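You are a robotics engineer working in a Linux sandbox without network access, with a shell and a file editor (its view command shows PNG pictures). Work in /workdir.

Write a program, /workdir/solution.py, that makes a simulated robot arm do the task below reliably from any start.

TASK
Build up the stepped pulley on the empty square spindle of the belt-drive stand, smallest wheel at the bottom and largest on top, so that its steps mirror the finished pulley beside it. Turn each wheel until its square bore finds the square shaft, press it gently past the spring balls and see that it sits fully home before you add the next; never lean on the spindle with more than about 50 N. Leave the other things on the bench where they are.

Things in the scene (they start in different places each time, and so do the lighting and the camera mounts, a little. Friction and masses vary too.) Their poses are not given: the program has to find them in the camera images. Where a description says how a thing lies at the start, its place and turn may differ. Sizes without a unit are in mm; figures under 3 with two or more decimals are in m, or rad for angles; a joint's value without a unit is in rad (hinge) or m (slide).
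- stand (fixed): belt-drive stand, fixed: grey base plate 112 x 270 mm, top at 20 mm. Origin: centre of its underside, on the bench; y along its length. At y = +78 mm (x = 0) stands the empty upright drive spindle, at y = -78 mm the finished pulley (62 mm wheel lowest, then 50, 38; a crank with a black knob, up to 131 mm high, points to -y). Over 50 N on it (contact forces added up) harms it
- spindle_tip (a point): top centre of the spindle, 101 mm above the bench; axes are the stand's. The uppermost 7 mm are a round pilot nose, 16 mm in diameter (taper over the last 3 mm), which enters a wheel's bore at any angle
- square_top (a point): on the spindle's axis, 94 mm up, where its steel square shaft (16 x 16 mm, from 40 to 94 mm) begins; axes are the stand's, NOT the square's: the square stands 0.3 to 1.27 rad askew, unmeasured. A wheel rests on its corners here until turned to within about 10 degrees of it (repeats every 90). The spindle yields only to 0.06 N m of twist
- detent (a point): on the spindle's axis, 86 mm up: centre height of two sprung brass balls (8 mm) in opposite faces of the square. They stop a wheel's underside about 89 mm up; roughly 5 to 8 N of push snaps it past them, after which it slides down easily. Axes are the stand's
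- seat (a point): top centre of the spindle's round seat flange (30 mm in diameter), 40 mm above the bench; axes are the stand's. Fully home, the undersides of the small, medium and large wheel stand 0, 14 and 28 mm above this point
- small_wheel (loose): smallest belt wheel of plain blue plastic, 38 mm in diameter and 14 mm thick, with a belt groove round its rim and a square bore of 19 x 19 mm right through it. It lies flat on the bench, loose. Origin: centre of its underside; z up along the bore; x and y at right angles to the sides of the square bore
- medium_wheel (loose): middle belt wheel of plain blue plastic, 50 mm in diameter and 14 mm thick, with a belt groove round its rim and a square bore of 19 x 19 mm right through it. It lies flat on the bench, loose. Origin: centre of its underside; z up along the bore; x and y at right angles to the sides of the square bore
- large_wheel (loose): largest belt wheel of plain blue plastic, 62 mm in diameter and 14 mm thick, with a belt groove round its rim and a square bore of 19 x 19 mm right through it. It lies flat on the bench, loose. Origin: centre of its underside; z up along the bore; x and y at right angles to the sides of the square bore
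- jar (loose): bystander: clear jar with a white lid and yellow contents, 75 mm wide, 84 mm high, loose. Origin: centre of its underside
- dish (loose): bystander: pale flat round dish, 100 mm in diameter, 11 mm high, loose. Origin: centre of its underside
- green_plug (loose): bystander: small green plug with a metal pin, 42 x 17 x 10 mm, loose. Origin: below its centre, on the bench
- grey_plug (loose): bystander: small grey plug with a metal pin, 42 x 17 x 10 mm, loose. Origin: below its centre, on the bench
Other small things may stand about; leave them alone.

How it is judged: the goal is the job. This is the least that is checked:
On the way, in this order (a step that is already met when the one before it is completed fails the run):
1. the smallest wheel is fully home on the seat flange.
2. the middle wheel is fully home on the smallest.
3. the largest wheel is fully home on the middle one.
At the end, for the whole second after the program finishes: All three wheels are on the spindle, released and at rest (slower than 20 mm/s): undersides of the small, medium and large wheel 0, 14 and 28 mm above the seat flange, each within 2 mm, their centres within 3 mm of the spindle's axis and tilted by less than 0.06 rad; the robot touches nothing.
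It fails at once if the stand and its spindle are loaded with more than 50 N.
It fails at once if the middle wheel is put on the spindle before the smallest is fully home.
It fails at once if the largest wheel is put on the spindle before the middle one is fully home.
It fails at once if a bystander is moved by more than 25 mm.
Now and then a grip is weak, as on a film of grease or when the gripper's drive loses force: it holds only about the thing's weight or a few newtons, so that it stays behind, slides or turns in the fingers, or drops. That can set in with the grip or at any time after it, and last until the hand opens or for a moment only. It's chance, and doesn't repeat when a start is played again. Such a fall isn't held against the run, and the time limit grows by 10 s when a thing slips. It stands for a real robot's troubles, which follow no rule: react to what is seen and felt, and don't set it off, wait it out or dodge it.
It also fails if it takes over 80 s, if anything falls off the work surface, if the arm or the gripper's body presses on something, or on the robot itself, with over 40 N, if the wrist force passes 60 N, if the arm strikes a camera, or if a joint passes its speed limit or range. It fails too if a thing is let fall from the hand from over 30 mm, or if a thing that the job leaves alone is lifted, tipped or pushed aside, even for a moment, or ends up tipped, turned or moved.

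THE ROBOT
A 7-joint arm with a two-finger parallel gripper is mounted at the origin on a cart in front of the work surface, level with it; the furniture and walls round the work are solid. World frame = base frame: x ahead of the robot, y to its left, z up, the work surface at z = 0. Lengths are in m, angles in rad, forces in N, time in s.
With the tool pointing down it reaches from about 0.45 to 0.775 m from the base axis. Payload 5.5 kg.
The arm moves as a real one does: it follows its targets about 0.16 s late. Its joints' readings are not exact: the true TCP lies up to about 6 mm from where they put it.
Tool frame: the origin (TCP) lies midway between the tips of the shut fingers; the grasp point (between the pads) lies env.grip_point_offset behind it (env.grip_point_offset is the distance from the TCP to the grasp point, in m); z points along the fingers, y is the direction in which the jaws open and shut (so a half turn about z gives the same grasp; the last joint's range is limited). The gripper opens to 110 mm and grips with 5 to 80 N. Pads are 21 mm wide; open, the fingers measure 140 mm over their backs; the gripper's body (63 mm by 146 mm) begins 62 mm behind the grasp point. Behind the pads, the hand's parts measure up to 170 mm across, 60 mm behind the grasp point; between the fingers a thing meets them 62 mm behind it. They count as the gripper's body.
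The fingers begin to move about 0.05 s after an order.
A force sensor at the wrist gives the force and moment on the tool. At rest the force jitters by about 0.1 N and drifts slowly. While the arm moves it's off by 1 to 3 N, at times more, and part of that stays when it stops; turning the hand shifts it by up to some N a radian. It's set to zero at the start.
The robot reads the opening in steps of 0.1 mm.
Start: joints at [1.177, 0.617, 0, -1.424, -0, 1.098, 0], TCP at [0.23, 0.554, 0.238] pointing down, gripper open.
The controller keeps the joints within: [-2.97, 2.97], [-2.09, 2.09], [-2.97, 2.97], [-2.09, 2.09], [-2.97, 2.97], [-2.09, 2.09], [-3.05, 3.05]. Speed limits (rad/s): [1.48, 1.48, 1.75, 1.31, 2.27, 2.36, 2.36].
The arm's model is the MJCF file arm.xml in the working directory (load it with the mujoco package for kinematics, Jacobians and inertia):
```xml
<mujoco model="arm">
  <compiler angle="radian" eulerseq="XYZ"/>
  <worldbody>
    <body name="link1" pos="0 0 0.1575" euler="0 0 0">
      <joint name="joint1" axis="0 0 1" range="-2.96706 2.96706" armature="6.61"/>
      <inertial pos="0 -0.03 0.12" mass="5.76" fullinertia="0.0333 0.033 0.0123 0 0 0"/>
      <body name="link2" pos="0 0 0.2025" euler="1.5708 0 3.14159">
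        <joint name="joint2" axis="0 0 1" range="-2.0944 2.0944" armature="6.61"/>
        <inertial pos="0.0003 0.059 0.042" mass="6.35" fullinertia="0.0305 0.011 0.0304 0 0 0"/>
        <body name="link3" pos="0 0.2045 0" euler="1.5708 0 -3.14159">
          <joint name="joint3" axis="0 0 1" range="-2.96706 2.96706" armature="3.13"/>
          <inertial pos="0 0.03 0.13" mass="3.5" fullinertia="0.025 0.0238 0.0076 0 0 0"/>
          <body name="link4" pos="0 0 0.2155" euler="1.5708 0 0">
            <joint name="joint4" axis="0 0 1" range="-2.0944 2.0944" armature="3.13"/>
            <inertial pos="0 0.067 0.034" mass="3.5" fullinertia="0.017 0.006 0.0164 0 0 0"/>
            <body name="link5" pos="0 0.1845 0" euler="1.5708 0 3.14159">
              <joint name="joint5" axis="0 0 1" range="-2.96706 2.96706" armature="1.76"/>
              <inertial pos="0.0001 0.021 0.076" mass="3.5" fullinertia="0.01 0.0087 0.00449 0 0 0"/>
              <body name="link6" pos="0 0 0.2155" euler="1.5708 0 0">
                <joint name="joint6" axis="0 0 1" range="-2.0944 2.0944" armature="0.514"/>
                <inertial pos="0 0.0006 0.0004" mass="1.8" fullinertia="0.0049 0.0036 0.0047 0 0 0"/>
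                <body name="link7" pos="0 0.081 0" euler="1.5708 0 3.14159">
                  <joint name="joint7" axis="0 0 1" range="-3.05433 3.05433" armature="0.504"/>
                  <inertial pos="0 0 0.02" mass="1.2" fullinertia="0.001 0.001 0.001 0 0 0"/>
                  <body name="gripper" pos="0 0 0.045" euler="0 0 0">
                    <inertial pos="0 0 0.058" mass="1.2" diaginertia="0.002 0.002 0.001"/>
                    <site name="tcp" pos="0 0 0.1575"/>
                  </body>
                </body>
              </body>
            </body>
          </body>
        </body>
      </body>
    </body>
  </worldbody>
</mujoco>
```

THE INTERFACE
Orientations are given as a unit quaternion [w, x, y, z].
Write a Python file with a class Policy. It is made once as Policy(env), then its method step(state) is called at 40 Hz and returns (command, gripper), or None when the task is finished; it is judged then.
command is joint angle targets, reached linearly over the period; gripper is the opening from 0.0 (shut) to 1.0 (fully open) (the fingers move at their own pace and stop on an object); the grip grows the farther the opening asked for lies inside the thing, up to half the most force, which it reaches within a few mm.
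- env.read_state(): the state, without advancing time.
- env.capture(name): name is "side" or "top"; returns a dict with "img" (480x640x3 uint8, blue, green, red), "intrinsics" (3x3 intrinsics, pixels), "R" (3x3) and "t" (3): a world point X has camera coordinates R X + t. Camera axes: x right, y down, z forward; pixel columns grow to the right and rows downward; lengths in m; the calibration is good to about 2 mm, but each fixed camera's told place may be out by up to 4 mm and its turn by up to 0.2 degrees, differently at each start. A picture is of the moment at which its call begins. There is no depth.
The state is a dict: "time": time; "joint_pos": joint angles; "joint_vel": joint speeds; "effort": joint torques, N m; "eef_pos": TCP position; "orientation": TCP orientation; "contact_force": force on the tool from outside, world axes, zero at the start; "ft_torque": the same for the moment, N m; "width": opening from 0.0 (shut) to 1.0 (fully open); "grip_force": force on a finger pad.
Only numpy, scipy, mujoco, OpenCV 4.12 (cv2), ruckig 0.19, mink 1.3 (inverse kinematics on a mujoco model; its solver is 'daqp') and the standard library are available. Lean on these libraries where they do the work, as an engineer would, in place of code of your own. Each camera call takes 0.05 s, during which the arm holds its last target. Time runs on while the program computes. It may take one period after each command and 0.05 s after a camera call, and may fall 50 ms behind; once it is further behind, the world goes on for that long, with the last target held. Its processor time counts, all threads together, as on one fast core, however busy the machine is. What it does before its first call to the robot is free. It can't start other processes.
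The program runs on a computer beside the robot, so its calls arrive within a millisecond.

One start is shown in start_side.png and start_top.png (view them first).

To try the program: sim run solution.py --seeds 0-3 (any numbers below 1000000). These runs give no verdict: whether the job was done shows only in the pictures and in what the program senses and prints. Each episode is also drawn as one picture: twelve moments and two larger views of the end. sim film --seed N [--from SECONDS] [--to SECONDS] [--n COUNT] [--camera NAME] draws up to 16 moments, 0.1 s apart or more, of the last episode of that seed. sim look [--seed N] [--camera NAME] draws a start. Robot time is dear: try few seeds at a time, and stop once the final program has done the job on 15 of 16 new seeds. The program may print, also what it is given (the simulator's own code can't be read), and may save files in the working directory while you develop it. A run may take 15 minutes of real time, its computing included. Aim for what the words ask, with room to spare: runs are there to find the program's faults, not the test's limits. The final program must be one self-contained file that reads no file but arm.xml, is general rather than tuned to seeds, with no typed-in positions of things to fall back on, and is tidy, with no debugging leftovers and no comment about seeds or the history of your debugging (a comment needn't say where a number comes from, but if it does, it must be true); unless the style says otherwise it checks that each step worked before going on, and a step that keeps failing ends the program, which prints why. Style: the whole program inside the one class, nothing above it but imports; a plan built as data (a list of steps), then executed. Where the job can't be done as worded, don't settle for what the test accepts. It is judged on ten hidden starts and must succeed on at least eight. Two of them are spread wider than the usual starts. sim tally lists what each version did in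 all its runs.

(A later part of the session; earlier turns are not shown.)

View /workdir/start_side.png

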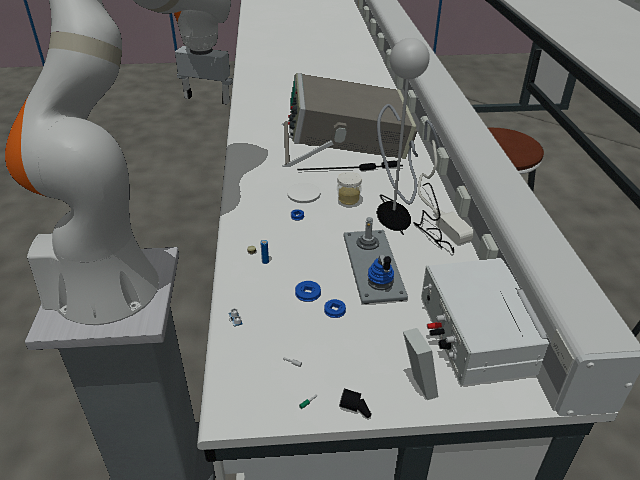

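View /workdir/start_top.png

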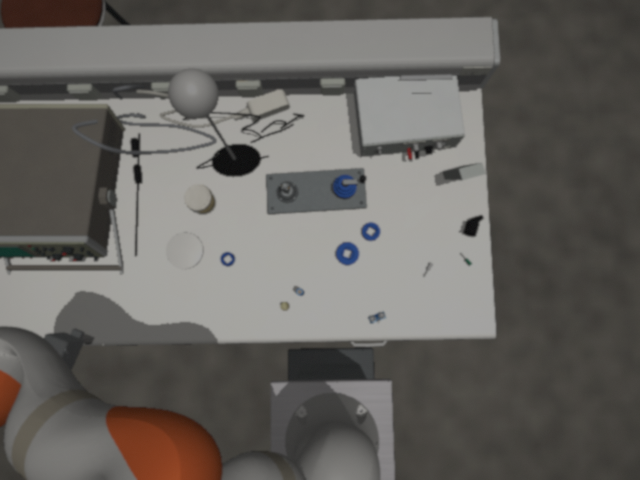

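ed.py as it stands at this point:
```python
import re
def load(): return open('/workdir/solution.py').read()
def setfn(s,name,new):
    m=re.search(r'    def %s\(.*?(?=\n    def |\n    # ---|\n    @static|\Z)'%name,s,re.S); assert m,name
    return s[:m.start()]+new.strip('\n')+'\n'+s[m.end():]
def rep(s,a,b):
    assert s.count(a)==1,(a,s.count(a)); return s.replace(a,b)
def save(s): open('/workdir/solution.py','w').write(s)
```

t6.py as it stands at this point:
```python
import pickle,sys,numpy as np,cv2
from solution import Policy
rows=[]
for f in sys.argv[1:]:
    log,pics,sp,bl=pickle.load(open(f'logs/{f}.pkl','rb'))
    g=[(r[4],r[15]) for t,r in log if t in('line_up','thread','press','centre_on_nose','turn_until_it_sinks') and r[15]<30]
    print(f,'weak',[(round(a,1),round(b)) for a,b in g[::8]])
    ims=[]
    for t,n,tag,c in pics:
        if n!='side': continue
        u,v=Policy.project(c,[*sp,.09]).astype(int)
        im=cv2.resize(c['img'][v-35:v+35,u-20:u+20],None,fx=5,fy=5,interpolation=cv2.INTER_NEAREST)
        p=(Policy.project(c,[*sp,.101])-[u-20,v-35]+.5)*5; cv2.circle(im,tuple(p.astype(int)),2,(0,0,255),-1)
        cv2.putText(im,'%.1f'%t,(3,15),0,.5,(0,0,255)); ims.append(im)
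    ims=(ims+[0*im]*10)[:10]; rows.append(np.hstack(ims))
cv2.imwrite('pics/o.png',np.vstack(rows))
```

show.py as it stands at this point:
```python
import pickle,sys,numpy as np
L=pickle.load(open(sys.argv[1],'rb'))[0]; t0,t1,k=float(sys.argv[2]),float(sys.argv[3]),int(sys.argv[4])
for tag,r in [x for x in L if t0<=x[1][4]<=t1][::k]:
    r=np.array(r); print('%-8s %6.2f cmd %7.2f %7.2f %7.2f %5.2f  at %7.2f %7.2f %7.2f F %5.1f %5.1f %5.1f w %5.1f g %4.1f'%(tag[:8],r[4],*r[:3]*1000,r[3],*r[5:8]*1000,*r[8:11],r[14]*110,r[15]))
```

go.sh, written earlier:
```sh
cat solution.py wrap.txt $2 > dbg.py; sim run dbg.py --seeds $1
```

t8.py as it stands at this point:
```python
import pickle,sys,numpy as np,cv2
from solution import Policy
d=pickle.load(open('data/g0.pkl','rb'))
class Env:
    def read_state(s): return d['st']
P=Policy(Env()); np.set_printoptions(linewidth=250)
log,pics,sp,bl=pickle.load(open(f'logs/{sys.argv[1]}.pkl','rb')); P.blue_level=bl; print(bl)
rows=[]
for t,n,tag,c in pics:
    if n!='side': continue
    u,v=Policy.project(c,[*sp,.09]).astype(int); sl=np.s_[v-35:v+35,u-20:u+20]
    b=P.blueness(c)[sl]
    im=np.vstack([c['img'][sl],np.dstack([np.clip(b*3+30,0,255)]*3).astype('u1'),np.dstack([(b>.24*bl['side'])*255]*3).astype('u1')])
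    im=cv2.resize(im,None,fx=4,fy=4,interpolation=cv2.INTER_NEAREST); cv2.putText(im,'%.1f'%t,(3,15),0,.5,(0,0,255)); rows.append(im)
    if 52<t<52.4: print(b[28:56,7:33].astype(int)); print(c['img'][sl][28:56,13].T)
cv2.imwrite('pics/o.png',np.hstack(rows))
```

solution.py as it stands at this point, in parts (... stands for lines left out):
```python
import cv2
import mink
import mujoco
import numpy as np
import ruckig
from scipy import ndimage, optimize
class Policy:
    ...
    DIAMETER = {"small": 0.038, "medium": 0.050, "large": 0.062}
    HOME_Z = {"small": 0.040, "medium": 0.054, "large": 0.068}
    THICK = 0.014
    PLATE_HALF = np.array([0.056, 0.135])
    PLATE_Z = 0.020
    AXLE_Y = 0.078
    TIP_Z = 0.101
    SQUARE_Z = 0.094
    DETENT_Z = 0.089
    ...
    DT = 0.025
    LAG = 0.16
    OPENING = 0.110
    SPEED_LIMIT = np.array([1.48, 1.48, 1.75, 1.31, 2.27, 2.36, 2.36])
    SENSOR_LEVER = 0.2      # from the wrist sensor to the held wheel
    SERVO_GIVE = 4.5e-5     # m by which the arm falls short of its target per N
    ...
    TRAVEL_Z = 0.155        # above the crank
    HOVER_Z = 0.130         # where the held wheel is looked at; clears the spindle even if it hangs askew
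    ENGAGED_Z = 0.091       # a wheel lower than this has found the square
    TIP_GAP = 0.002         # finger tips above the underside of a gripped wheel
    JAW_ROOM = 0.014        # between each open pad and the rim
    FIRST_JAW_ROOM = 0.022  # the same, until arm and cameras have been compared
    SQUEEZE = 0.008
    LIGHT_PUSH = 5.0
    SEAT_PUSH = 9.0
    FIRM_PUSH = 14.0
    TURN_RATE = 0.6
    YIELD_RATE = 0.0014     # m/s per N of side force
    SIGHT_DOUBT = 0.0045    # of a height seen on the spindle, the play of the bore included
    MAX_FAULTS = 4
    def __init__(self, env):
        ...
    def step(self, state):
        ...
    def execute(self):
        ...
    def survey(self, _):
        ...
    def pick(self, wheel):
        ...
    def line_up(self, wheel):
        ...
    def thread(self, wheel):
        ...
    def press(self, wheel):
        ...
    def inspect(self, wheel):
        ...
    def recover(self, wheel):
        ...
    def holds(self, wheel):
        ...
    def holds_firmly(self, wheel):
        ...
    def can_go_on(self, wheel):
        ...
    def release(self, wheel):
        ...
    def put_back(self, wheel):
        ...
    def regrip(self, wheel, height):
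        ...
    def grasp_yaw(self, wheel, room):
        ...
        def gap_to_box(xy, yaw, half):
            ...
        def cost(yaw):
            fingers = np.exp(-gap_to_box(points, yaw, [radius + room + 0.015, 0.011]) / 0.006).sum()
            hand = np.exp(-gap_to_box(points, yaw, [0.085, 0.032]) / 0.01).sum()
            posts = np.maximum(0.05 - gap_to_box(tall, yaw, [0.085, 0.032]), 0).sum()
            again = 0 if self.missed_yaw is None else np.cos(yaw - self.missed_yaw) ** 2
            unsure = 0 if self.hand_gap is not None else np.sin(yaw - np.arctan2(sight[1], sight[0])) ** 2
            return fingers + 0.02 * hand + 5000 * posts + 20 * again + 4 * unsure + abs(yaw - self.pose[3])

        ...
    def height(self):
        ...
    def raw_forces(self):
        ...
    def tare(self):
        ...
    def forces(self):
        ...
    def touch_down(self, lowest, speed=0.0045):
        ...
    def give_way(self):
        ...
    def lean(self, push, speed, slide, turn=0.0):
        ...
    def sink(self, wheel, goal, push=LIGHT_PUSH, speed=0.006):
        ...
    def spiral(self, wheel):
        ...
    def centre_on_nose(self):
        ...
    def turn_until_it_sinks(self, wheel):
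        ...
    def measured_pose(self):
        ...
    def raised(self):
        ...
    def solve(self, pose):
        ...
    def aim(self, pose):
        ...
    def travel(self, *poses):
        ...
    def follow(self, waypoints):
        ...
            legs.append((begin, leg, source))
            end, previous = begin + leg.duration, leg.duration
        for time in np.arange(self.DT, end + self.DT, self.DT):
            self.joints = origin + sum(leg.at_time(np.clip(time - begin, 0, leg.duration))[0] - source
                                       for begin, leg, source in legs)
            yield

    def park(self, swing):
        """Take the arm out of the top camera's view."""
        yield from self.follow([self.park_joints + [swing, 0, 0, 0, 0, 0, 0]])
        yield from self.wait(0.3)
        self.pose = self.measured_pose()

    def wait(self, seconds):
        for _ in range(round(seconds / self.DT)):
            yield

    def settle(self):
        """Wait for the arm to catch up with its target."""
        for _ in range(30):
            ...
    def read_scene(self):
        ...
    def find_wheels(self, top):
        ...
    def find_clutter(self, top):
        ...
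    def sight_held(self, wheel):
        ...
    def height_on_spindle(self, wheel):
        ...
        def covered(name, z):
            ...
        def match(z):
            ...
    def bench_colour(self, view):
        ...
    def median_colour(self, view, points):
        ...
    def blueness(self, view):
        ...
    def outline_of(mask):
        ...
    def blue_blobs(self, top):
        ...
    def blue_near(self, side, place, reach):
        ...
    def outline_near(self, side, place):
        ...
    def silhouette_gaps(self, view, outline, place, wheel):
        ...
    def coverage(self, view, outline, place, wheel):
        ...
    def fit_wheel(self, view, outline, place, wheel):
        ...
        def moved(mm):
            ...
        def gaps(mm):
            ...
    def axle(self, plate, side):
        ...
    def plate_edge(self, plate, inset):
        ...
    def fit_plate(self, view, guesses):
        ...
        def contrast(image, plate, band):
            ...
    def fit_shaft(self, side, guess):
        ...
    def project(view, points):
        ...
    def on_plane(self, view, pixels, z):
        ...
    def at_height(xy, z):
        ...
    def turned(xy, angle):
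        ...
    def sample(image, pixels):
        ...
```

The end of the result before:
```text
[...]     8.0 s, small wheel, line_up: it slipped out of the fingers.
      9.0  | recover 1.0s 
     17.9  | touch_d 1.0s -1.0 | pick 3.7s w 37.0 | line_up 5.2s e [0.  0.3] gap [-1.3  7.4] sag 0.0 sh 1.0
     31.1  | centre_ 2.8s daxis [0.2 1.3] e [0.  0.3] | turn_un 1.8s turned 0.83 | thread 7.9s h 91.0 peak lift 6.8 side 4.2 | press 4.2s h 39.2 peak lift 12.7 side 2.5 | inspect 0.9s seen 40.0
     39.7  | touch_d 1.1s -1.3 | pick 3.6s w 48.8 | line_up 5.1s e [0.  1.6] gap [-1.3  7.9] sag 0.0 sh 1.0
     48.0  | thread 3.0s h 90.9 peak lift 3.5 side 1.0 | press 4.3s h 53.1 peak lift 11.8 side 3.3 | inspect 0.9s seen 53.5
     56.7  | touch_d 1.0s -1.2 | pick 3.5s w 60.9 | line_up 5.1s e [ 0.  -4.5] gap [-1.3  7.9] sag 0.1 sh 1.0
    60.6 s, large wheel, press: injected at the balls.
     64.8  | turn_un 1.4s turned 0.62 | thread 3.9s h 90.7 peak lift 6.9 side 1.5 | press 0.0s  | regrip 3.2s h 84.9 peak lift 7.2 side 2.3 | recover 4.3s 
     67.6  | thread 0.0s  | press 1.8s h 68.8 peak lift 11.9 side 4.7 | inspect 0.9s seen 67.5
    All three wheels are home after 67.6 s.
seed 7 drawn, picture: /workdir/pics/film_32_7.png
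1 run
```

```bash
cd /workdir; python - <<'E'
from ed import *
s=load()
s=setfn(s,'park','''
    def park(self, swing):
        """Draw the arm in, away from the furniture, and swing it out of the top camera's view."""
        drawn_in = self.solve([*self.turned([0.55, 0], self.joints[0]), 0.2, self.pose[3]])
        yield from self.follow([drawn_in, self.park_joints + [swing, 0, 0, 0, 0, 0, 0]])
        yield from self.wait(0.3)
        self.pose = self.measured_pose()
''')
s=rep(s,"0.02 * hand","0.08 * hand")
save(s)
E
cat > t10.py <<'E'
import pickle,numpy as np
from solution import Policy
d=pickle.load(open('data/g0.pkl','rb'))
class Env:
    def read_state(s): return d['st']
p=Policy(Env())
for r in (.39,.40,.41,.42,.44,.72,.76,.78):
  for z in (0,.08,.155):
    q=p.solve([r*np.cos(-.4),r*np.sin(-.4),z,3.4]); T=p.arm.get_transform_frame_to_world('tcp','site')
    print(r,z,'err mm %.1f'%(1000*np.linalg.norm(T.translation()-[r*np.cos(-.4),r*np.sin(-.4),z])),'tilt %.3f'%np.arccos(-T.rotation().as_matrix()[2,2].clip(-1,1)),q.round(2))
E
python t10.py; awk 'length>120' solution.py; cat solution.py | sed -n 1,480p
```

```text
0.39 0 err mm 1.9 tilt 0.054 [-0.4   0.76 -0.   -2.08 -0.    0.35 -2.23]
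0.39 0.08 err mm 2.7 tilt 0.077 [-0.4   0.56 -0.   -2.08 -0.    0.57 -2.23]
0.39 0.155 err mm 2.0 tilt 0.054 [-0.4   0.38 -0.   -2.08 -0.    0.73 -2.23]
0.4 0 err mm 0.8 tilt 0.023 [-0.4   0.76 -0.   -2.08 -0.    0.33 -2.23]
0.4 0.08 err mm 1.6 tilt 0.046 [-0.4   0.56 -0.   -2.08 -0.    0.54 -2.23]
0.4 0.155 err mm 0.8 tilt 0.022 [-0.4   0.38 -0.   -2.08 -0.    0.7  -2.23]
0.41 0 err mm 0.0 tilt 0.000 [-0.4   0.76  0.   -2.08 -0.    0.31 -2.23]
0.41 0.08 err mm 0.5 tilt 0.014 [-0.4   0.56 -0.   -2.08 -0.    0.51 -2.23]
0.41 0.155 err mm 0.0 tilt 0.000 [-0.4   0.39 -0.   -2.07 -0.    0.68 -2.23]
0.42 0 err mm 0.0 tilt 0.000 [-0.4   0.77  0.   -2.05 -0.    0.33 -2.23]
0.42 0.08 err mm 0.0 tilt 0.000 [-0.4   0.57 -0.   -2.07 -0.    0.5  -2.23]
0.42 0.155 err mm 0.0 tilt 0.000 [-0.4   0.4  -0.   -2.05 -0.    0.69 -2.23]
0.44 0 err mm 0.0 tilt 0.000 [-0.4   0.79  0.   -1.99 -0.    0.37 -2.23]
0.44 0.08 err mm 0.0 tilt 0.000 [-0.4   0.6  -0.   -2.01 -0.    0.54 -2.23]
0.44 0.155 err mm 0.0 tilt 0.000 [-0.4   0.44 -0.   -1.99 -0.    0.72 -2.23]
0.72 0 err mm 0.0 tilt 0.000 [-0.4   1.2   0.   -0.98  0.    0.96 -2.23]
0.72 0.08 err mm 0.0 tilt 0.000 [-0.4   1.08  0.   -1.    0.    1.06 -2.23]
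0.72 0.155 err mm 0.0 tilt 0.000 [-0.4   0.99  0.   -0.98  0.    1.18 -2.23]
0.76 0 err mm 0.0 tilt 0.000 [-0.4   1.31  0.   -0.74  0.    1.09 -2.23]
0.76 0.08 err mm 0.0 tilt 0.000 [-0.4   1.19  0.   -0.77  0.    1.18 -2.23]
0.76 0.155 err mm 0.0 tilt 0.000 [-0.4   1.11  0.   -0.74  0.    1.29 -2.23]
0.78 0 err mm 0.0 tilt 0.000 [-0.4   1.38  0.   -0.6   0.    1.17 -2.23]
0.78 0.08 err mm 0.0 tilt 0.000 [-0.4   1.26  0.   -0.63  0.    1.25 -2.23]
0.78 0.155 err mm 0.0 tilt 0.000 [-0.4   1.18  0.   -0.6   0.    1.37 -2.23]
import cv2
import mink
import mujoco
import numpy as np
import ruckig
from scipy import ndimage, optimize


class Policy:
    """Stacks three wheels on the square spindle, smallest first.

    The cameras find the wheels and the stand, the side camera lines up the held wheel with the spindle, and
    the wrist sensor does the rest. Actions are generators that yield once per control period and return None
    on success or a sentence that says what went wrong. A pose is (x, y, z, yaw) of the downward-pointing
    tool, yaw being the direction in which the jaws move. A wheel's height is that of its underside.
    """

    # The parts
    DIAMETER = {"small": 0.038, "medium": 0.050, "large": 0.062}
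    HOME_Z = {"small": 0.040, "medium": 0.054, "large": 0.068}
    THICK = 0.014
    PLATE_HALF = np.array([0.056, 0.135])
    PLATE_Z = 0.020
    AXLE_Y = 0.078
    TIP_Z = 0.101
    SQUARE_Z = 0.094
    DETENT_Z = 0.089

    # The robot
    DT = 0.025
    LAG = 0.16
    OPENING = 0.110
    SPEED_LIMIT = np.array([1.48, 1.48, 1.75, 1.31, 2.27, 2.36, 2.36])
    SENSOR_LEVER = 0.2      # from the wrist sensor to the held wheel
    SERVO_GIVE = 4.5e-5     # m by which the arm falls short of its target per N

    # The method
    TRAVEL_Z = 0.155        # above the crank
    HOVER_Z = 0.130         # where the held wheel is looked at; clears the spindle even if it hangs askew
    ENGAGED_Z = 0.091       # a wheel lower than this has found the square
    TIP_GAP = 0.002         # finger tips above the underside of a gripped wheel
    JAW_ROOM = 0.014        # between each open pad and the rim
    FIRST_JAW_ROOM = 0.022  # the same, until arm and cameras have been compared
    SQUEEZE = 0.008
    LIGHT_PUSH = 5.0
    SEAT_PUSH = 9.0
    FIRM_PUSH = 14.0
    TURN_RATE = 0.6
    YIELD_RATE = 0.0014     # m/s per N of side force
    SIGHT_DOUBT = 0.0045    # of a height seen on the spindle, the play of the bore included
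    MAX_FAULTS = 4

    def __init__(self, env):
        self.env = env
        self.plan = [("survey", None)] + [(action, wheel) for wheel in self.DIAMETER
                                          for action in ("pick", "line_up", "thread", "press", "inspect")]

        model = mujoco.MjModel.from_xml_path("arm.xml")
        self.arm = mink.Configuration(model)
        self.tool_task = mink.FrameTask("tcp", "site", position_cost=10.0, orientation_cost=1.0)
        self.elbow_task = mink.PostureTask(model, cost=[0, 0, 1, 0, 0, 0, 0])
        self.elbow_task.set_target(np.zeros(7))
        self.limits = [mink.ConfigurationLimit(model, min_distance_from_limits=0.012)]

        self.state = env.read_state()
        self.park_joints = self.state["joint_pos"].copy()
        self.joints = self.park_joints.copy()
        self.pose = self.measured_pose()
        self.jaws = self.OPENING
        self.tares = []             # (yaw, side force, lift force) read with the hand in free air
        self.bias_swing = 0j        # the part of the side-force bias that turns with the hand

        self.blue_level = {}        # per camera, the blueness of the plastic
        self.side_eye = None
        self.plate = None           # (x, y, turn) as the top camera sees it
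        self.spindle = None         # as the side camera sees it
        self.camera_gap = None      # side camera's reading of a place minus the top camera's
        self.hand_gap = None        # side camera's reading of the tool's axis minus the arm's
        self.clutter = None         # points on the edges of whatever is on the bench
        self.lying = {}             # (x, y, z) of each loose wheel, as the top camera sees it

        self.bench_z = None         # the arm's z reading with the finger tips on the bench
        self.spindle_dz = None      # the arm's z reading minus the held wheel's height, at the spindle
        self.axis = None            # the arm's x, y reading with the tool on the spindle's axis
        self.axis_felt = False
        self.in_hand = np.zeros(2)  # held wheel's centre from the tool's axis, in the frame of the jaws
        self.in_hand_seen = False
        self.sag = 0.0              # how far it has slid down in the fingers
        self.centred = False
        self.spots = {}             # per wheel, the pose in which it was first gripped and where it lay
        self.missed_yaw = None
        self.program = self.execute()

    def step(self, state):
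        self.state = state
        try:
            next(self.program)
        except StopIteration:
            return None
        return self.joints, self.jaws / self.OPENING

    def execute(self):
        """Work through the plan; after a fault, find the wheel and take up the plan where that allows."""
        index, faults = 0, dict.fromkeys(self.DIAMETER, 0)
        while index < len(self.plan):
            action, wheel = self.plan[index]
            fault = yield from getattr(self, action)(wheel)
            if fault is None:
                index += 1
                continue
            if wheel is None:
                print(f"Stopped: {fault}.")
                return
            print(f"{self.state['time']:.1f} s, {wheel} wheel, {action}: {fault}.")
            faults[wheel] += 1
            if faults[wheel] > self.MAX_FAULTS:
                print(f"Stopped: the {wheel} wheel has failed {faults[wheel]} times.")
                return
            resume = yield from self.recover(wheel)
            if resume is None:
                print(f"Stopped: the {wheel} wheel is not to be seen lying flat within reach.")
                return
            index = self.plan.index((resume, wheel))
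        print(f"All three wheels are home after {self.state['time']:.1f} s.")

    # ---------------------------------------------------------------- steps of the plan

    def survey(self, _):
        """Find the wheels, the stand and its spindle."""
        self.tare()
        fault = self.read_scene()
        if fault:
            yield from self.park(swing=0.3)
            fault = self.read_scene()
        return fault

    def pick(self, wheel):
        """Straddle the wheel, feel for the surface under it, grip and lift."""
        floor = self.lying[wheel][2]
        shift = self.camera_gap / 2 if self.hand_gap is None else self.camera_gap - self.hand_gap
        xy = self.lying[wheel][:2] + shift
        room = self.JAW_ROOM if self.hand_gap is not None else self.FIRST_JAW_ROOM
        yaw = self.grasp_yaw(wheel, room)
        expected, doubt = (floor, 0.007) if self.bench_z is None else (floor + self.bench_z, 0.003)
        if floor > 0:
            doubt = 0.012
        self.jaws = min(self.DIAMETER[wheel] + 2 * room, self.OPENING)
        yield from self.travel([*xy, self.TRAVEL_Z, yaw], [*xy, expected + doubt, yaw])
        yield from self.settle()
        self.tare()
        touched = yield from self.touch_down(expected - 0.008)
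        if touched is None or touched > expected + 0.008:
            self.missed_yaw = yaw
            return "the fingers did not meet the surface at the expected height"
        if floor == 0:
            self.bench_z = touched
        if self.spindle_dz is None:
            self.spindle_dz = touched - floor + self.TIP_GAP
        self.spots.setdefault(wheel, (self.pose.copy(), self.lying[wheel].copy()))
        self.sag = 0.0
        for _ in range(2):
            self.jaws = self.DIAMETER[wheel] - self.SQUEEZE
            yield from self.wait(0.45)
            if self.holds_firmly(wheel):
                self.missed_yaw = None
                return None
            self.jaws = self.DIAMETER[wheel] + 2 * self.JAW_ROOM
            yield from self.wait(0.35)
        self.missed_yaw = yaw
        return "the jaws did not get a firm grip on its full width"

    def line_up(self, wheel):
        """Carry the wheel over the spindle, see how it sits in the hand, and bring it above the nose.

        It is looked at twice, half a turn apart: that reverses its offset from the tool's axis, and leaves
        the errors of arm and camera, and any sag in the fingers, as they are.
        """
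        sight = np.append(self.spindle, self.HOVER_Z) - self.side_eye
        broadside = np.arctan2(sight[1], sight[0]) + np.array([-np.pi, np.pi]) / 2
        yaw, flipped = sorted(broadside, key=lambda angle: abs(angle - self.pose[3]))
        over, z = self.axis, self.HOVER_Z + self.spindle_dz
        looks = []
        for route in ([self.raised(), [*over, self.TRAVEL_Z, yaw], [*over, z, yaw]], [[*over, z, flipped]]):
            yield from self.travel(*route)
            yield from self.settle()
            self.tare()
            if not self.holds(wheel):
                return "it slipped out of the fingers"
            looks.append(self.sight_held(wheel))
            if looks[-1] is None:
                return "it is no longer level in the fingers"

        gap = np.mean(looks, axis=0)
        if self.hand_gap is not None:
            self.sag = max((gap - self.hand_gap) @ sight[:2] * sight[2] / (sight[:2] @ sight[:2]), 0.0)
        if self.sag > 0.005:
            return "it has slid down in the fingers"
        if self.sag == 0:
            self.hand_gap = gap
        if not self.axis_felt:
            self.axis = self.spindle - self.hand_gap
        self.in_hand = np.array([0.0, self.turned(looks[1] - gap, -flipped)[1]])
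        self.in_hand_seen, self.centred = True, self.axis_felt
        above = self.axis - self.turned(self.in_hand, flipped)
        yield from self.travel([*above, self.TIP_Z + 0.006 + self.spindle_dz + self.sag, flipped])
        return None

    def thread(self, wheel):
        """Lower the wheel over the nose and turn it until its bore sinks on to the square."""
        yield from self.sink(wheel, (self.SQUARE_Z if self.centred else self.TIP_Z) + 0.002, speed=0.009)
        for _ in range(4):
            yield from self.sink(wheel, self.ENGAGED_Z)
            if not self.can_go_on(wheel):
                return "the grip gave way"
            resting = self.height()
            if resting <= self.ENGAGED_Z:
                return None
            if self.centred and resting < self.SQUARE_Z + 0.0025:
                if (yield from self.turn_until_it_sinks(wheel)):
                    return None
                return "its bore did not find the square" if self.can_go_on(wheel) else "the grip gave way"
            if (yield from self.centre_on_nose()):
                yield from self.sink(wheel, self.ENGAGED_Z)
                self.sag += max(self.height() - self.SQUARE_Z, 0.0)
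            elif resting < self.TIP_Z - 0.003:
                return "the walls of its bore could not be felt"
            else:
                self.sag += max(resting - self.TIP_Z, 0.0)
                self.centred = False
                if not (yield from self.spiral(wheel)):
                    break
        return "its bore did not find the nose"

    def press(self, wheel):
        """Push the wheel past the spring balls and down until it bears on what lies below."""
        home = self.HOME_Z[wheel]
        for goal, push, speed in ((self.DETENT_Z - 0.007, self.FIRM_PUSH, 0.012),
                                  (home + 0.007, self.FIRM_PUSH, 0.022),
                                  (home - 0.003, self.SEAT_PUSH, 0.007)):
            yield from self.sink(wheel, goal, push, speed)
            if not self.can_go_on(wheel):
                return "the grip gave way"
            if self.height() > max(goal, home + 0.0025):
                return f"it stopped {1000 * (self.height() - home):.0f} mm short of home"
        if self.height() <= home - 0.003 or self.forces()[1] < self.SEAT_PUSH / 2:
            return "no seat was felt, so it has slid in the fingers"
        return None

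    def inspect(self, wheel):
        """Let go, draw back and see that the wheel has stayed home."""
        yield from self.release(wheel)
        height = self.height_on_spindle(wheel)
        if height is None or abs(height - self.HOME_Z[wheel]) > self.SIGHT_DOUBT:
            return "the camera does not show it at home"
        return None

    def recover(self, wheel):
        """Free the hand safely and find the wheel. Returns the step to go on with, or None."""
        laden = self.state["width"] * self.OPENING > self.jaws + 0.002
        if laden and self.height() > self.SQUARE_Z + 0.003:
            yield from self.put_back(wheel)
        yield from self.release(wheel)
        yield from self.wait(0.3)
        height = self.height_on_spindle(wheel)
        if height is not None:
            yield from self.regrip(wheel, height)
            if self.holds(wheel):
                return "thread"
            yield from self.release(wheel)
        side, place = self.env.capture("side"), self.lying[wheel] + [*self.camera_gap, 0]
        centre, share = self.fit_wheel(side, self.outline_near(side, place), place, wheel)
        if share > 0.9:
            self.lying[wheel][:2] = centre - self.camera_gap
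            return "pick"
        for swing in (0.0, 0.3):
            yield from self.park(swing)
            top = self.env.capture("top")
            found = self.find_wheels(top)
            if wheel in found and 0.40 < np.linalg.norm(found[wheel][:2]) < 0.78:
                self.lying.update(found)
                self.clutter = self.find_clutter(top)
                return "pick"
        return None

    # ---------------------------------------------------------------- handling

    def holds(self, wheel):
        return abs(self.state["width"] * self.OPENING - self.DIAMETER[wheel] + 0.0008) < 0.002

    def holds_firmly(self, wheel):
        return self.holds(wheel) and self.state["grip_force"] > 34

    def can_go_on(self, wheel):
        """A weak grip will do until the wheel is on the nose, where it can be gripped afresh."""
        return self.holds_firmly(wheel) or (self.holds(wheel) and self.height() > self.SQUARE_Z + 0.001)

    def release(self, wheel):
        """Take the load off, open the jaws and rise to travel height."""
        if self.pose[2] < self.TRAVEL_Z:
            self.aim([*self.pose[:2], self.state["eef_pos"][2] + 0.0003, self.pose[3]])
        self.jaws = self.DIAMETER[wheel] + 2 * self.JAW_ROOM
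        yield from self.wait(0.25)
        yield from self.travel(self.raised())

    def put_back(self, wheel):
        """Lower a badly held wheel on to the place it was first taken from."""
        (x, y, z, yaw), place = self.spots[wheel]
        self.lying[wheel] = place.copy()
        yield from self.travel(self.raised(), [x, y, self.TRAVEL_Z, yaw], [x, y, z + self.DIAMETER[wheel] / 2, yaw])
        yield from self.settle()
        self.tare()
        yield from self.touch_down(z + 0.001, speed=0.015)

    def regrip(self, wheel, height):
        """Take a fresh hold of a wheel that is on the spindle, closing slowly and giving way to it."""
        if height < self.HOME_Z[wheel] + self.SIGHT_DOUBT:
            height = self.HOME_Z[wheel]
        yaw = self.pose[3]
        self.jaws = self.DIAMETER[wheel] + 2 * self.FIRST_JAW_ROOM
        yield from self.travel([*self.axis, self.TRAVEL_Z, yaw], [*self.axis, height + self.spindle_dz, yaw])
        yield from self.settle()
        self.tare()
        self.in_hand, self.sag = np.zeros(2), 0.0
        self.in_hand_seen = self.centred = False
        shut, deadline = self.DIAMETER[wheel] - self.SQUEEZE, self.state["time"] + 5
        while self.jaws > shut and self.state["time"] < deadline:
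            if np.linalg.norm(self.forces()[0]) < 3:
                near = self.jaws < self.DIAMETER[wheel] + (0.008 if self.hand_gap is not None else 0.024)
                self.jaws = max(self.jaws - (0.0004 if near else 0.002), shut)
            self.aim(self.pose + [*self.give_way(), 0, 0])
            yield
        self.jaws = shut
        yield from self.wait(0.1)
        if height > self.DETENT_Z - self.SIGHT_DOUBT:
            # The spring balls yield to a firm push and the square's corners do not, which tells where it was.
            yield from self.sink(wheel, height - 0.004, self.FIRM_PUSH, 0.012)
            self.sag = height - (self.DETENT_Z if self.height() <= height - 0.004 else self.SQUARE_Z)

    def grasp_yaw(self, wheel, room):
        """The jaw direction that keeps fingers and hand farthest from other things, with little turning.

        At first the wheel's place is least sure along the side camera's line of sight, so the jaws favour that.
        """
        centre, radius = self.lying[wheel][:2], self.DIAMETER[wheel] / 2
        points = self.clutter - centre
        distance = np.linalg.norm(points, axis=1)
        points = points[(distance > radius + 0.014) & (distance < 0.15)]
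        tall = self.plate[:2] + self.turned([[0, self.AXLE_Y], [0, -self.AXLE_Y], [0, -self.PLATE_HALF[1]]],
                                            self.plate[2]) - centre
        sight = centre - self.side_eye[:2]

        def gap_to_box(xy, yaw, half):
            return np.linalg.norm(np.maximum(np.abs(self.turned(xy, -yaw)) - half, 0), axis=1)

        def cost(yaw):
            fingers = np.exp(-gap_to_box(points, yaw, [radius + room + 0.015, 0.011]) / 0.006).sum()
            hand = np.exp(-gap_to_box(points, yaw, [0.085, 0.032]) / 0.01).sum()
            posts = np.maximum(0.05 - gap_to_box(tall, yaw, [0.085, 0.032]), 0).sum()
            again = 0 if self.missed_yaw is None else np.cos(yaw - self.missed_yaw) ** 2
            unsure = 0 if self.hand_gap is not None else np.sin(yaw - np.arctan2(sight[1], sight[0])) ** 2
            return fingers + 0.08 * hand + 5000 * posts + 20 * again + 4 * unsure + abs(yaw - self.pose[3])

        return min(np.arctan2(centre[1], centre[0]) + np.pi / 2 + np.arange(-2.4, 2.41, 0.1), key=cost)

    # ---------------------------------------------------------------- moving by feel

    def height(self):
        """Height of the held wheel."""
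        return self.state["eef_pos"][2] - self.spindle_dz - self.sag

    def raw_forces(self):
        """Side force (as x + iy) and lift force. The side force is taken from the moment, which is quieter."""
        moment = self.state["ft_torque"]
        return complex(-moment[1], moment[0]) / self.SENSOR_LEVER, self.state["contact_force"][2]

    def tare(self):
        """Zero the sensor in free air, and refit how its bias turns with the hand."""
        self.tares.append((self.measured_pose()[3], *self.raw_forces()))
        turn = np.exp(1j * np.array([tare[0] for tare in self.tares]))
        side = np.array([tare[1] for tare in self.tares])
        turn -= turn.mean()
        self.bias_swing = np.vdot(turn, side) / (np.vdot(turn, turn) + 0.01)

    def forces(self):
        """Side force (x, y) and lift force that the tool feels."""
        yaw, side_zero, lift_zero = self.tares[-1]
        side, lift = self.raw_forces()
        side -= side_zero + self.bias_swing * (np.exp(1j * self.measured_pose()[3]) - np.exp(1j * yaw))
        return np.array([side.real, side.imag]), lift - lift_zero

    def touch_down(self, lowest, speed=0.0045):
        """Creep down to the first touch and back off at once. Returns the z reading of the touch, or None."""
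        while self.forces()[1] < 2.5:
            if self.pose[2] < lowest:
                return None
            self.aim(self.pose - [0, 0, speed * self.DT, 0])
            yield
        touched = self.state["eef_pos"][2]
        self.aim([*self.pose[:2], touched + self.TIP_GAP, self.pose[3]])
        yield from self.wait(0.2)
        return touched

    def give_way(self):
        """This period's sideways step in the direction of the side force."""
        side = self.forces()[0]
        size = np.linalg.norm(side)
        return side / max(size, 1e-6) * np.clip(size - 0.5, 0, 5) * self.YIELD_RATE * self.DT

    def lean(self, push, speed, slide, turn=0.0):
        """One period of bearing down with a set force while sliding, and turning about the wheel's centre.

        The target leads the measured height by a distance that shrinks as the force builds up, so the arm
        sinks at the given speed in free air and stops by itself on contact.
        """
        lift = self.forces()[1]
        lead = self.SERVO_GIVE * lift + speed * self.LAG * min(1 - lift / push, 1.0)
        yaw = self.pose[3] + turn
        xy = self.pose[:2] + slide + self.turned(self.in_hand, self.pose[3]) - self.turned(self.in_hand, yaw)
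        self.aim([*xy, self.state["eef_pos"][2] - max(lead, -0.002), yaw])
        yield

    def sink(self, wheel, goal, push=LIGHT_PUSH, speed=0.006):
        """Go down until the wheel is at the goal height or has stopped, or the grip gives way."""
        patience = 6 if push <= self.LIGHT_PUSH else 12
        trail = []
        while self.height() > goal and self.can_go_on(wheel) and len(trail) * self.DT < 5:
            trail.append(self.height())
            side, lift = self.forces()
            stalled = len(trail) > patience and trail[-patience] - trail[-1] < 0.00015
            if stalled and lift > 0.6 * push and np.linalg.norm(side) < 0.25 * push:
                return
            yield from self.lean(push, speed, self.give_way())

    def spiral(self, wheel):
        """Slide the wheel over the spindle's tip in widening circles. True once the nose has entered its bore."""
        yield from self.sink(wheel, self.ENGAGED_Z)
        goal, angle, offset = self.height() - 0.002, 0.0, np.zeros(2)
        for _ in range(round(8 / self.DT)):
            side, lift = self.forces()
            if self.height() < goal or np.linalg.norm(side) > 8:
                return True
            if angle > 6 * np.pi or not self.holds(wheel):
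                break
            radius = 0.003 * angle / (2 * np.pi)
            slide = self.turned([radius, 0], angle) - offset
            offset += slide
            if lift > 1.5:
                angle += 0.014 * self.DT / max(radius, 0.002)
            yield from self.lean(self.LIGHT_PUSH, 0.006, slide)
        return False

    def centre_on_nose(self):
        """Lift the wheel a little and centre the nose between the walls of its bore. False if there are none."""
        lifted = [*self.pose[:2], self.state["eef_pos"][2] + 0.0012, self.pose[3]]
        self.aim(lifted)
        yield from self.wait(0.15)
        for direction in np.eye(2):
            walls = []
            for way in (direction, -direction):
                start = self.state["eef_pos"][:2]
                while -self.forces()[0] @ way < 1.0:
                    if (self.pose[:2] - start) @ way > 0.011:
                        yield from self.travel(lifted)
                        return False
                    self.aim(self.pose + [*(way * 0.008 * self.DT), 0, 0])
                    yield
                walls.append(self.state["eef_pos"][:2])
                self.aim([*walls[-1], *self.pose[2:]])
                yield
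            middle = self.pose[:2] + direction * ((np.mean(walls, axis=0) - self.pose[:2]) @ direction)
            self.aim([*middle, *self.pose[2:]])
            yield from self.wait(0.2)
        if self.in_hand_seen and not self.axis_felt:
            self.axis, self.axis_felt = self.pose[:2] + self.turned(self.in_hand, self.pose[3]), True
        else:
            self.in_hand = self.turned(self.axis - self.pose[:2], -self.pose[3])
        self.centred = True
        return True

    def turn_until_it_sinks(self, wheel):
```

```bash
cd /workdir; python - <<'E'
from ed import *
s=load()
s=rep(s,"feel for the surface under it, grip and lift.","feel for the surface under it, and grip it just above that.")
s=rep(s,"speed=0.015)","speed=0.015, force=5.0)")
s=rep(s,"lowest, speed=0.0045):","lowest, speed=0.0045, force=2.5):")
s=rep(s,"self.forces()[1] < 2.5:","self.forces()[1] < force:")
s=rep(s,"        self.side_eye = None\n","        self.side_eye = None        # where the side camera is\n")
s=rep(s,"        self.centred = False\n        self.spots","        self.centred = False        # whether it is known to be concentric with the spindle\n        self.spots")
s=rep(s,"        self.missed_yaw = None\n        self.program","        self.missed_yaw = None      # jaw direction of a grasp that has just failed\n        self.program")
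save(s)
E
cat > t11.py <<'E'
import pickle,numpy as np
from solution import Policy
d=pickle.load(open('data/g0.pkl','rb'))
class Env:
    def read_state(s): return d['st']
p=Policy(Env()); g=np.random.default_rng(0); worst=0
for i in range(1200):
    r,a=g.uniform(.41,.75),g.uniform(-.6,.9); xy=p.turned([r,0],a); y=a+1.57+g.uniform(-2.4,2.4)
    q=p.joints
    for _ in p.travel(p.raised(),[*xy,.155,y],[*xy,g.choice([.155,.155+1e-9,.13,0.,.05]),y]):
        worst=max(worst,(abs(p.joints-q)/.025/p.SPEED_LIMIT).max()); q=p.joints
print(worst)
E
python t11.py && sim run solution.py --seeds 100-107
```

```text
0.8000000000000248
seed 100: ran (56.5 s, 0.15 s of it while the program computed)
  peaks (forces smoothed over 0.04 s; joint_speed as a share of its limit): {'wrist_N': 15.95, 'joint_speed': 0.8}
  printed:
    All three wheels are home after 55.1 s.
seed 101: ran (66.98 s, 0.16 s of it while the program computed)
  peaks (forces smoothed over 0.04 s; joint_speed as a share of its limit): {'wrist_N': 15.4, 'joint_speed': 0.8}
  printed:
    50.2 s, large wheel, thread: the grip gave way.
    53.8 s, large wheel, thread: the grip gave way.
    60.7 s, large wheel, press: no seat was felt, so it has slid in the fingers.
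    All three wheels are home after 65.6 s.
seed 102: ran (57.4 s, 0.17 s of it while the program computed)
  peaks (forces smoothed over 0.04 s; joint_speed as a share of its limit): {'wrist_N': 14.18, 'joint_speed': 0.8}
  printed:
    All three wheels are home after 56.0 s.
seed 103: ran (54.25 s, 0.15 s of it while the program computed)
  peaks (forces smoothed over 0.04 s; joint_speed as a share of its limit): {'wrist_N': 19.18, 'joint_speed': 0.8}
  printed:
    All three wheels are home after 52.9 s.
seed 104: ran (56.47 s, 0.17 s of it while the program computed)
  peaks (forces smoothed over 0.04 s; joint_speed as a share of its limit): {'wrist_N': 15.02, 'joint_speed': 0.8}
  printed:
    All three wheels are home after 55.1 s.
seed 105: ran (57.42 s, 0.14 s of it while the program computed)
  peaks (forces smoothed over 0.04 s; joint_speed as a share of its limit): {'wrist_N': 17.02, 'joint_speed': 0.8}
  printed:
    All three wheels are home after 56.1 s.
seed 106: stopped at 80.00 s: out of time (80.0 s, 0.17 s of it while the program computed)
  peaks (forces smoothed over 0.04 s; joint_speed as a share of its limit): {'wrist_N': 16.26, 'joint_speed': 0.8}
  printed:
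    20.5 s, small wheel, thread: its bore did not find the nose.
    43.9 s, small wheel, thread: its bore did not find the nose.
    67.4 s, small wheel, thread: its bore did not find the nose.
seed 107: ran (55.04 s, 0.17 s of it while the program computed)
  peaks (forces smoothed over 0.04 s; joint_speed as a share of its limit): {'wrist_N': 15.44, 'joint_speed': 0.8}
  printed:
    All three wheels are home after 53.7 s.
seed 100 drawn, picture: /workdir/pics/film_40_100.png
seed 101 drawn, picture: /workdir/pics/film_40_101.png
seed 102 drawn, picture: /workdir/pics/film_40_102.png
seed 103 drawn, picture: /workdir/pics/film_40_103.png
seed 104 drawn, picture: /workdir/pics/film_40_104.png
seed 105 drawn, picture: /workdir/pics/film_40_105.png
seed 106 drawn, picture: /workdir/pics/film_40_106.png
seed 107 drawn, picture: /workdir/pics/film_40_107.png
8 run
```

```bash
cd /workdir; cat > stop.txt <<'E'

Dbg = Policy
class Policy(Dbg):
    def recover(s,w):
        print(s.line); return None
        yield
E
rm -rf old; mkdir old; mv logs/* old/; sh go.sh 106 stop.txt; f=$(basename logs/*.pkl .pkl); python t6.py $f; python show.py logs/$f.pkl 10.5 21 6; python - <<E
import pickle,cv2,numpy as np
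from solution import Policy
log,pics,sp,bl=pickle.load(open('logs/$f.pkl','rb'))
class Env:
    def capture(s,n): return {'top':pics[0][3],'side':pics[1][3]}[n]
    def read_state(s): return pickle.load(open('data/g0.pkl','rb'))['st']
p=Policy(Env()); p.read_scene(); top,side=pics[0][3],pics[1][3]
Q,c=p.fit_plate(side,[p.plate+[*p.camera_gap,0]]); print(p.plate,p.camera_gap,Q,c,p.axle(Q,1),p.spindle)
ims=[]
for v,pl in((top,p.plate),(side,Q)):
    u,w=p.project(v,[*pl[:2],.04]).astype(int); im=cv2.resize(v['img'][w-70:w+70,u-70:u+70],None,fx=6,fy=6,interpolation=0)
    for q in (p.project(v,np.vstack([p.plate_edge(pl,0),[*sp,.101]]))-[u-70,w-70]+.5)*6: cv2.circle(im,tuple(q.astype(int)),2,(0,0,255),-1)
    ims.append(im)
cv2.imwrite('pics/z.png',np.hstack(ims))
E
```

View /workdir/pics/z.png

```text
seed 106: ran (21.77 s, 0.14 s of it while the program computed)
  peaks (forces smoothed over 0.04 s; joint_speed as a share of its limit): {'wrist_N': 16.26, 'joint_speed': 0.8}
  printed:
    logs/32168.pkl
     10.2  | touch_d 2.1s -1.0 | pick 5.1s w 36.8 | line_up 5.1s e [0.  0.6] gap [-0.3 -0.3] sag 0.0 sh 1.0
    20.5 s, small wheel, thread: its bore did not find the nose.
     | centre_ 1.9s daxis [0. 0.] e [0.  0.6] | spiral 6.8s h 100.3 peak lift 6.5 side 1.6 | thread 10.3s h 100.3 peak lift 6.5 side 1.6
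     20.5  | centre_ 1.9s daxis [0. 0.] e [0.  0.6] | spiral 6.8s h 100.3 peak lift 6.5 side 1.6 | thread 10.3s h 100.3 peak lift 6.5 side 1.6 | recover 0.0s 
    Stopped: the small wheel is not to be seen lying flat within reach.
seed 106 drawn, picture: /workdir/pics/film_41_106.png
1 run
32168 weak []
thread    10.52 cmd  558.86   93.07  107.69  3.04  at  558.85   93.07  109.09 F   0.0   0.1   0.2 w  36.8 g 40.0
thread    10.67 cmd  558.86   93.07  106.48  3.04  at  558.86   93.07  107.90 F  -0.0   0.1   0.1 w  36.8 g 40.0
thread    10.82 cmd  558.86   93.07  105.25  3.04  at  558.86   93.07  106.69 F   0.0   0.0   0.0 w  36.8 g 40.0
thread    10.97 cmd  558.86   93.07  104.08  3.04  at  558.86   93.06  105.49 F  -0.0   0.1   0.1 w  36.8 g 40.0
thread    11.12 cmd  558.86   93.07  102.97  3.04  at  558.86   93.06  104.29 F  -0.0   0.1   0.5 w  36.8 g 40.0
thread    11.27 cmd  558.86   93.07  102.30  3.04  at  558.85   93.06  103.25 F  -0.0   0.1   0.1 w  36.8 g 40.0
thread    11.42 cmd  558.86   93.07  101.52  3.04  at  558.86   93.07  102.45 F  -0.0   0.0   0.2 w  36.8 g 40.0
thread    11.57 cmd  558.86   93.07  100.75  3.04  at  558.86   93.06  101.65 F  -0.0   0.1   0.4 w  36.8 g 40.0
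thread    11.72 cmd  558.76   93.13  101.14  3.04  at  558.91   93.16  101.21 F  -1.3   0.6   6.1 w  36.8 g 40.0
centre_o  11.87 cmd  558.74   93.14  102.43  3.04  at  558.83   93.16  101.55 F   0.0  -0.2   0.7 w  36.8 g 40.0
centre_o  12.02 cmd  559.74   93.14  102.43  3.04  at  558.83   93.13  102.23 F  -0.0   0.1   0.1 w  36.8 g 40.0
centre_o  12.17 cmd  560.94   93.14  102.43  3.04  at  559.61   93.12  102.39 F   0.0   0.1   0.1 w  36.8 g 40.0
centre_o  12.32 cmd  562.14   93.14  102.43  3.04  at  560.73   93.13  102.41 F  -0.1   0.0  -0.3 w  36.8 g 40.0
centre_o  12.47 cmd  563.34   93.14  102.43  3.04  at  561.91   93.13  102.42 F  -0.0   0.0  -0.0 w  36.8 g 40.0
centre_o  12.62 cmd  564.54   93.14  102.43  3.04  at  563.11   93.13  102.42 F  -0.0   0.0  -0.1 w  36.8 g 40.0
centre_o  12.77 cmd  565.74   93.14  102.43  3.04  at  564.31   93.13  102.42 F  -0.0   0.1   0.2 w  36.8 g 40.0
centre_o  12.92 cmd  566.94   93.14  102.43  3.04  at  565.51   93.13  102.42 F   0.0   0.2   0.1 w  36.8 g 40.0
centre_o  13.07 cmd  568.14   93.14  102.43  3.04  at  566.71   93.13  102.42 F  -0.0   0.1  -0.0 w  36.8 g 40.0
centre_o  13.22 cmd  569.34   93.14  102.43  3.04  at  567.91   93.13  102.42 F   0.0   0.1   0.2 w  36.8 g 40.0
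centre_o  13.37 cmd  569.94   93.14  102.43  3.04  at  569.11   93.13  102.42 F   0.0   0.1  -0.0 w  36.8 g 40.0
centre_o  13.52 cmd  569.94   93.14  102.43  3.04  at  568.92   93.20  102.42 F   0.2   0.1   0.1 w  36.8 g 40.0
centre_o  13.67 cmd  569.94   93.14  102.43  3.04  at  563.79   93.14  102.40 F  -0.1   0.1  -0.3 w  36.8 g 40.0
spiral    13.82 cmd  558.74   93.14  101.31  3.04  at  559.91   93.16  102.23 F  -0.0   0.1   0.3 w  36.8 g 40.0
spiral    13.97 cmd  558.74   93.14  100.96  3.04  at  558.98   93.16  101.44 F   0.3   0.4   3.2 w  36.8 g 40.0
spiral    14.12 cmd  558.75   93.15  101.11  3.04  at  558.96   93.22  101.25 F   0.4   0.4   5.6 w  36.8 g 40.0
spiral    14.27 cmd  559.00   93.59  101.06  3.04  at  558.97   93.23  101.27 F  -0.3  -0.0   5.1 w  36.8 g 40.0
spiral    14.42 cmd  558.24   94.02  101.05  3.04  at  559.02   93.48  101.22 F  -0.1  -1.4   5.4 w  36.8 g 40.0
spiral    14.57 cmd  557.24   93.14  101.07  3.04  at  558.55   93.85  101.23 F   1.1  -0.4   5.4 w  36.8 g 40.0
spiral    14.72 cmd  557.76   91.41  101.09  3.04  at  557.73   93.28  101.26 F   0.4   0.9   5.4 w  36.8 g 40.0
spiral    14.87 cmd  559.80   90.93  101.19  3.04  at  557.97   91.86  101.28 F  -0.7   0.7   5.9 w  36.8 g 40.0
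spiral    15.02 cmd  561.44   92.24  101.09  3.04  at  559.54   91.21  101.30 F  -1.3  -0.4   5.1 w  36.8 g 40.0
spiral    15.17 cmd  561.70   94.33  101.04  3.04  at  561.12   92.09  101.26 F  -0.7  -1.3   5.1 w  36.8 g 40.0
spiral    15.32 cmd  560.59   96.11  101.00  3.04  at  561.63   93.90  101.23 F  -0.2  -1.3   5.0 w  36.8 g 40.0
spiral    15.47 cmd  558.65   96.92  100.93  3.04  at  560.84   95.67  101.19 F   0.4  -1.1   4.8 w  36.8 g 40.0
spiral    15.62 cmd  556.58   96.54  100.94  3.04  at  559.19   96.64  101.13 F   1.0  -0.6   5.2 w  36.8 g 40.0
spiral    15.77 cmd  554.99   95.17  100.98  3.04  at  557.25   96.51  101.14 F   1.0   0.3   5.4 w  36.8 g 40.0
spiral    15.92 cmd  554.25   93.21  101.02  3.04  at  555.60   95.44  101.18 F   0.6   0.8   5.4 w  36.8 g 40.0
spiral    16.07 cmd  554.50   91.12  101.08  3.04  at  554.70   93.65  101.23 F   0.2   0.9   5.5 w  36.8 g 40.0
spiral    16.22 cmd  555.63   89.35  101.13  3.04  at  554.71   91.63  101.26 F  -0.3   0.9   5.7 w  36.8 g 40.0
spiral    16.37 cmd  557.39   88.21  101.11  3.04  at  555.63   89.82  101.28 F  -0.7   0.7   5.4 w  36.8 g 40.0
spiral    16.52 cmd  559.47   87.89  101.16  3.04  at  557.22   88.58  101.29 F  -1.1   0.3   5.7 w  36.8 g 40.0
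spiral    16.67 cmd  561.51   88.40  101.17  3.04  at  559.16   88.07  101.31 F  -1.4  -0.2   5.5 w  36.8 g 40.0
spiral    16.82 cmd  563.20   89.63  101.19  3.04  at  561.16   88.43  101.32 F  -1.3  -0.7   5.7 w  36.8 g 40.0
spiral    16.97 cmd  564.33   91.41  101.17  3.04  at  562.92   89.43  101.34 F  -1.0  -1.0   5.4 w  36.8 g 40.0
spiral    17.12 cmd  564.76   93.46  101.12  3.04  at  564.15   91.07  101.31 F  -0.7  -1.1   5.2 w  36.8 g 40.0
spiral    17.27 cmd  564.46   95.54  101.07  3.04  at  564.72   93.04  101.27 F  -0.4  -1.2   5.2 w  36.8 g 40.0
spiral    17.42 cmd  563.47   97.40  100.90  3.04  at  564.58   95.09  101.21 F  -0.1  -1.2   4.4 w  36.8 g 40.0
spiral    17.57 cmd  561.93   98.83  100.83  3.04  at  563.74   96.97  101.13 F   0.2  -1.1   4.4 w  36.8 g 40.0
spiral    17.72 cmd  560.02   99.69  100.71  3.04  at  562.35   98.47  101.04 F   0.6  -1.0   4.3 w  36.8 g 40.0
spiral    17.87 cmd  557.93   99.91  100.62  3.04  at  560.54   99.46  100.93 F   0.8  -0.6   4.4 w  36.8 g 40.0
spiral    18.02 cmd  555.87   99.49  100.54  3.04  at  558.53   99.83  100.80 F   0.9  -0.2   4.7 w  36.8 g 40.0
spiral    18.17 cmd  554.04   98.47  100.63  3.04  at  556.54   99.53  100.75 F   1.1   0.3   5.7 w  36.8 g 40.0
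spiral    18.32 cmd  552.58   96.95  100.79  3.04  at  554.68   98.70  100.85 F   0.9   0.7   6.2 w  36.8 g 40.0
spiral    18.47 cmd  551.63   95.08  100.91  3.04  at  553.17   97.31  101.00 F   0.7   0.9   5.9 w  36.8 g 40.0
spiral    18.62 cmd  551.24   93.02  101.05  3.04  at  552.09   95.52  101.13 F   0.4   1.0   6.0 w  36.8 g 40.0
spiral    18.77 cmd  551.44   90.92  101.12  3.04  at  551.57   93.51  101.21 F   0.1   1.0   5.9 w  36.8 g 40.0
spiral    18.92 cmd  552.20   88.97  101.10  3.04  at  551.63   91.43  101.27 F  -0.1   1.0   5.4 w  36.8 g 40.0
spiral    19.07 cmd  553.46   87.29  101.19  3.04  at  552.26   89.46  101.29 F  -0.4   0.8   5.8 w  36.8 g 40.0
spiral    19.22 cmd  555.12   86.00  101.10  3.04  at  553.39   87.73  101.31 F  -0.6   0.6   5.2 w  36.8 g 40.0
spiral    19.37 cmd  557.05   85.18  101.14  3.04  at  554.95   86.37  101.27 F  -0.9   0.5   5.6 w  36.8 g 40.0
spiral    19.52 cmd  559.13   84.89  101.07  3.04  at  556.80   85.45  101.28 F  -1.1   0.2   5.1 w  36.8 g 40.0
spiral    19.67 cmd  561.22   85.13  101.16  3.04  at  558.82   85.04  101.28 F  -1.5  -0.2   5.7 w  36.8 g 40.0
spiral    19.82 cmd  563.18   85.89  101.21  3.04  at  560.88   85.15  101.33 F  -1.4  -0.5   5.8 w  36.8 g 40.0
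spiral    19.97 cmd  564.89   87.10  101.29  3.04  at  562.85   85.78  101.36 F  -1.2  -0.8   6.0 w  36.8 g 40.0
spiral    20.12 cmd  566.27   88.69  101.21  3.04  at  564.62   86.89  101.36 F  -1.1  -0.9   5.5 w  36.8 g 40.0
spiral    20.27 cmd  567.22   90.56  101.14  3.04  at  566.05   88.39  101.36 F  -0.9  -1.0   5.0 w  36.8 g 40.0
spiral    20.42 cmd  567.70   92.61  101.15  3.04  at  567.09   90.19  101.32 F  -0.7  -1.1   5.4 w  36.8 g 40.0
[ 0.55218675 -0.0036202  -0.0195883 ] [ 0.00117487 -0.00288106] [ 0.55630665  0.01744142 -0.00887656] 0.4479680734656323 [0.55699902 0.09543834] [0.5585007 0.0922333]
```

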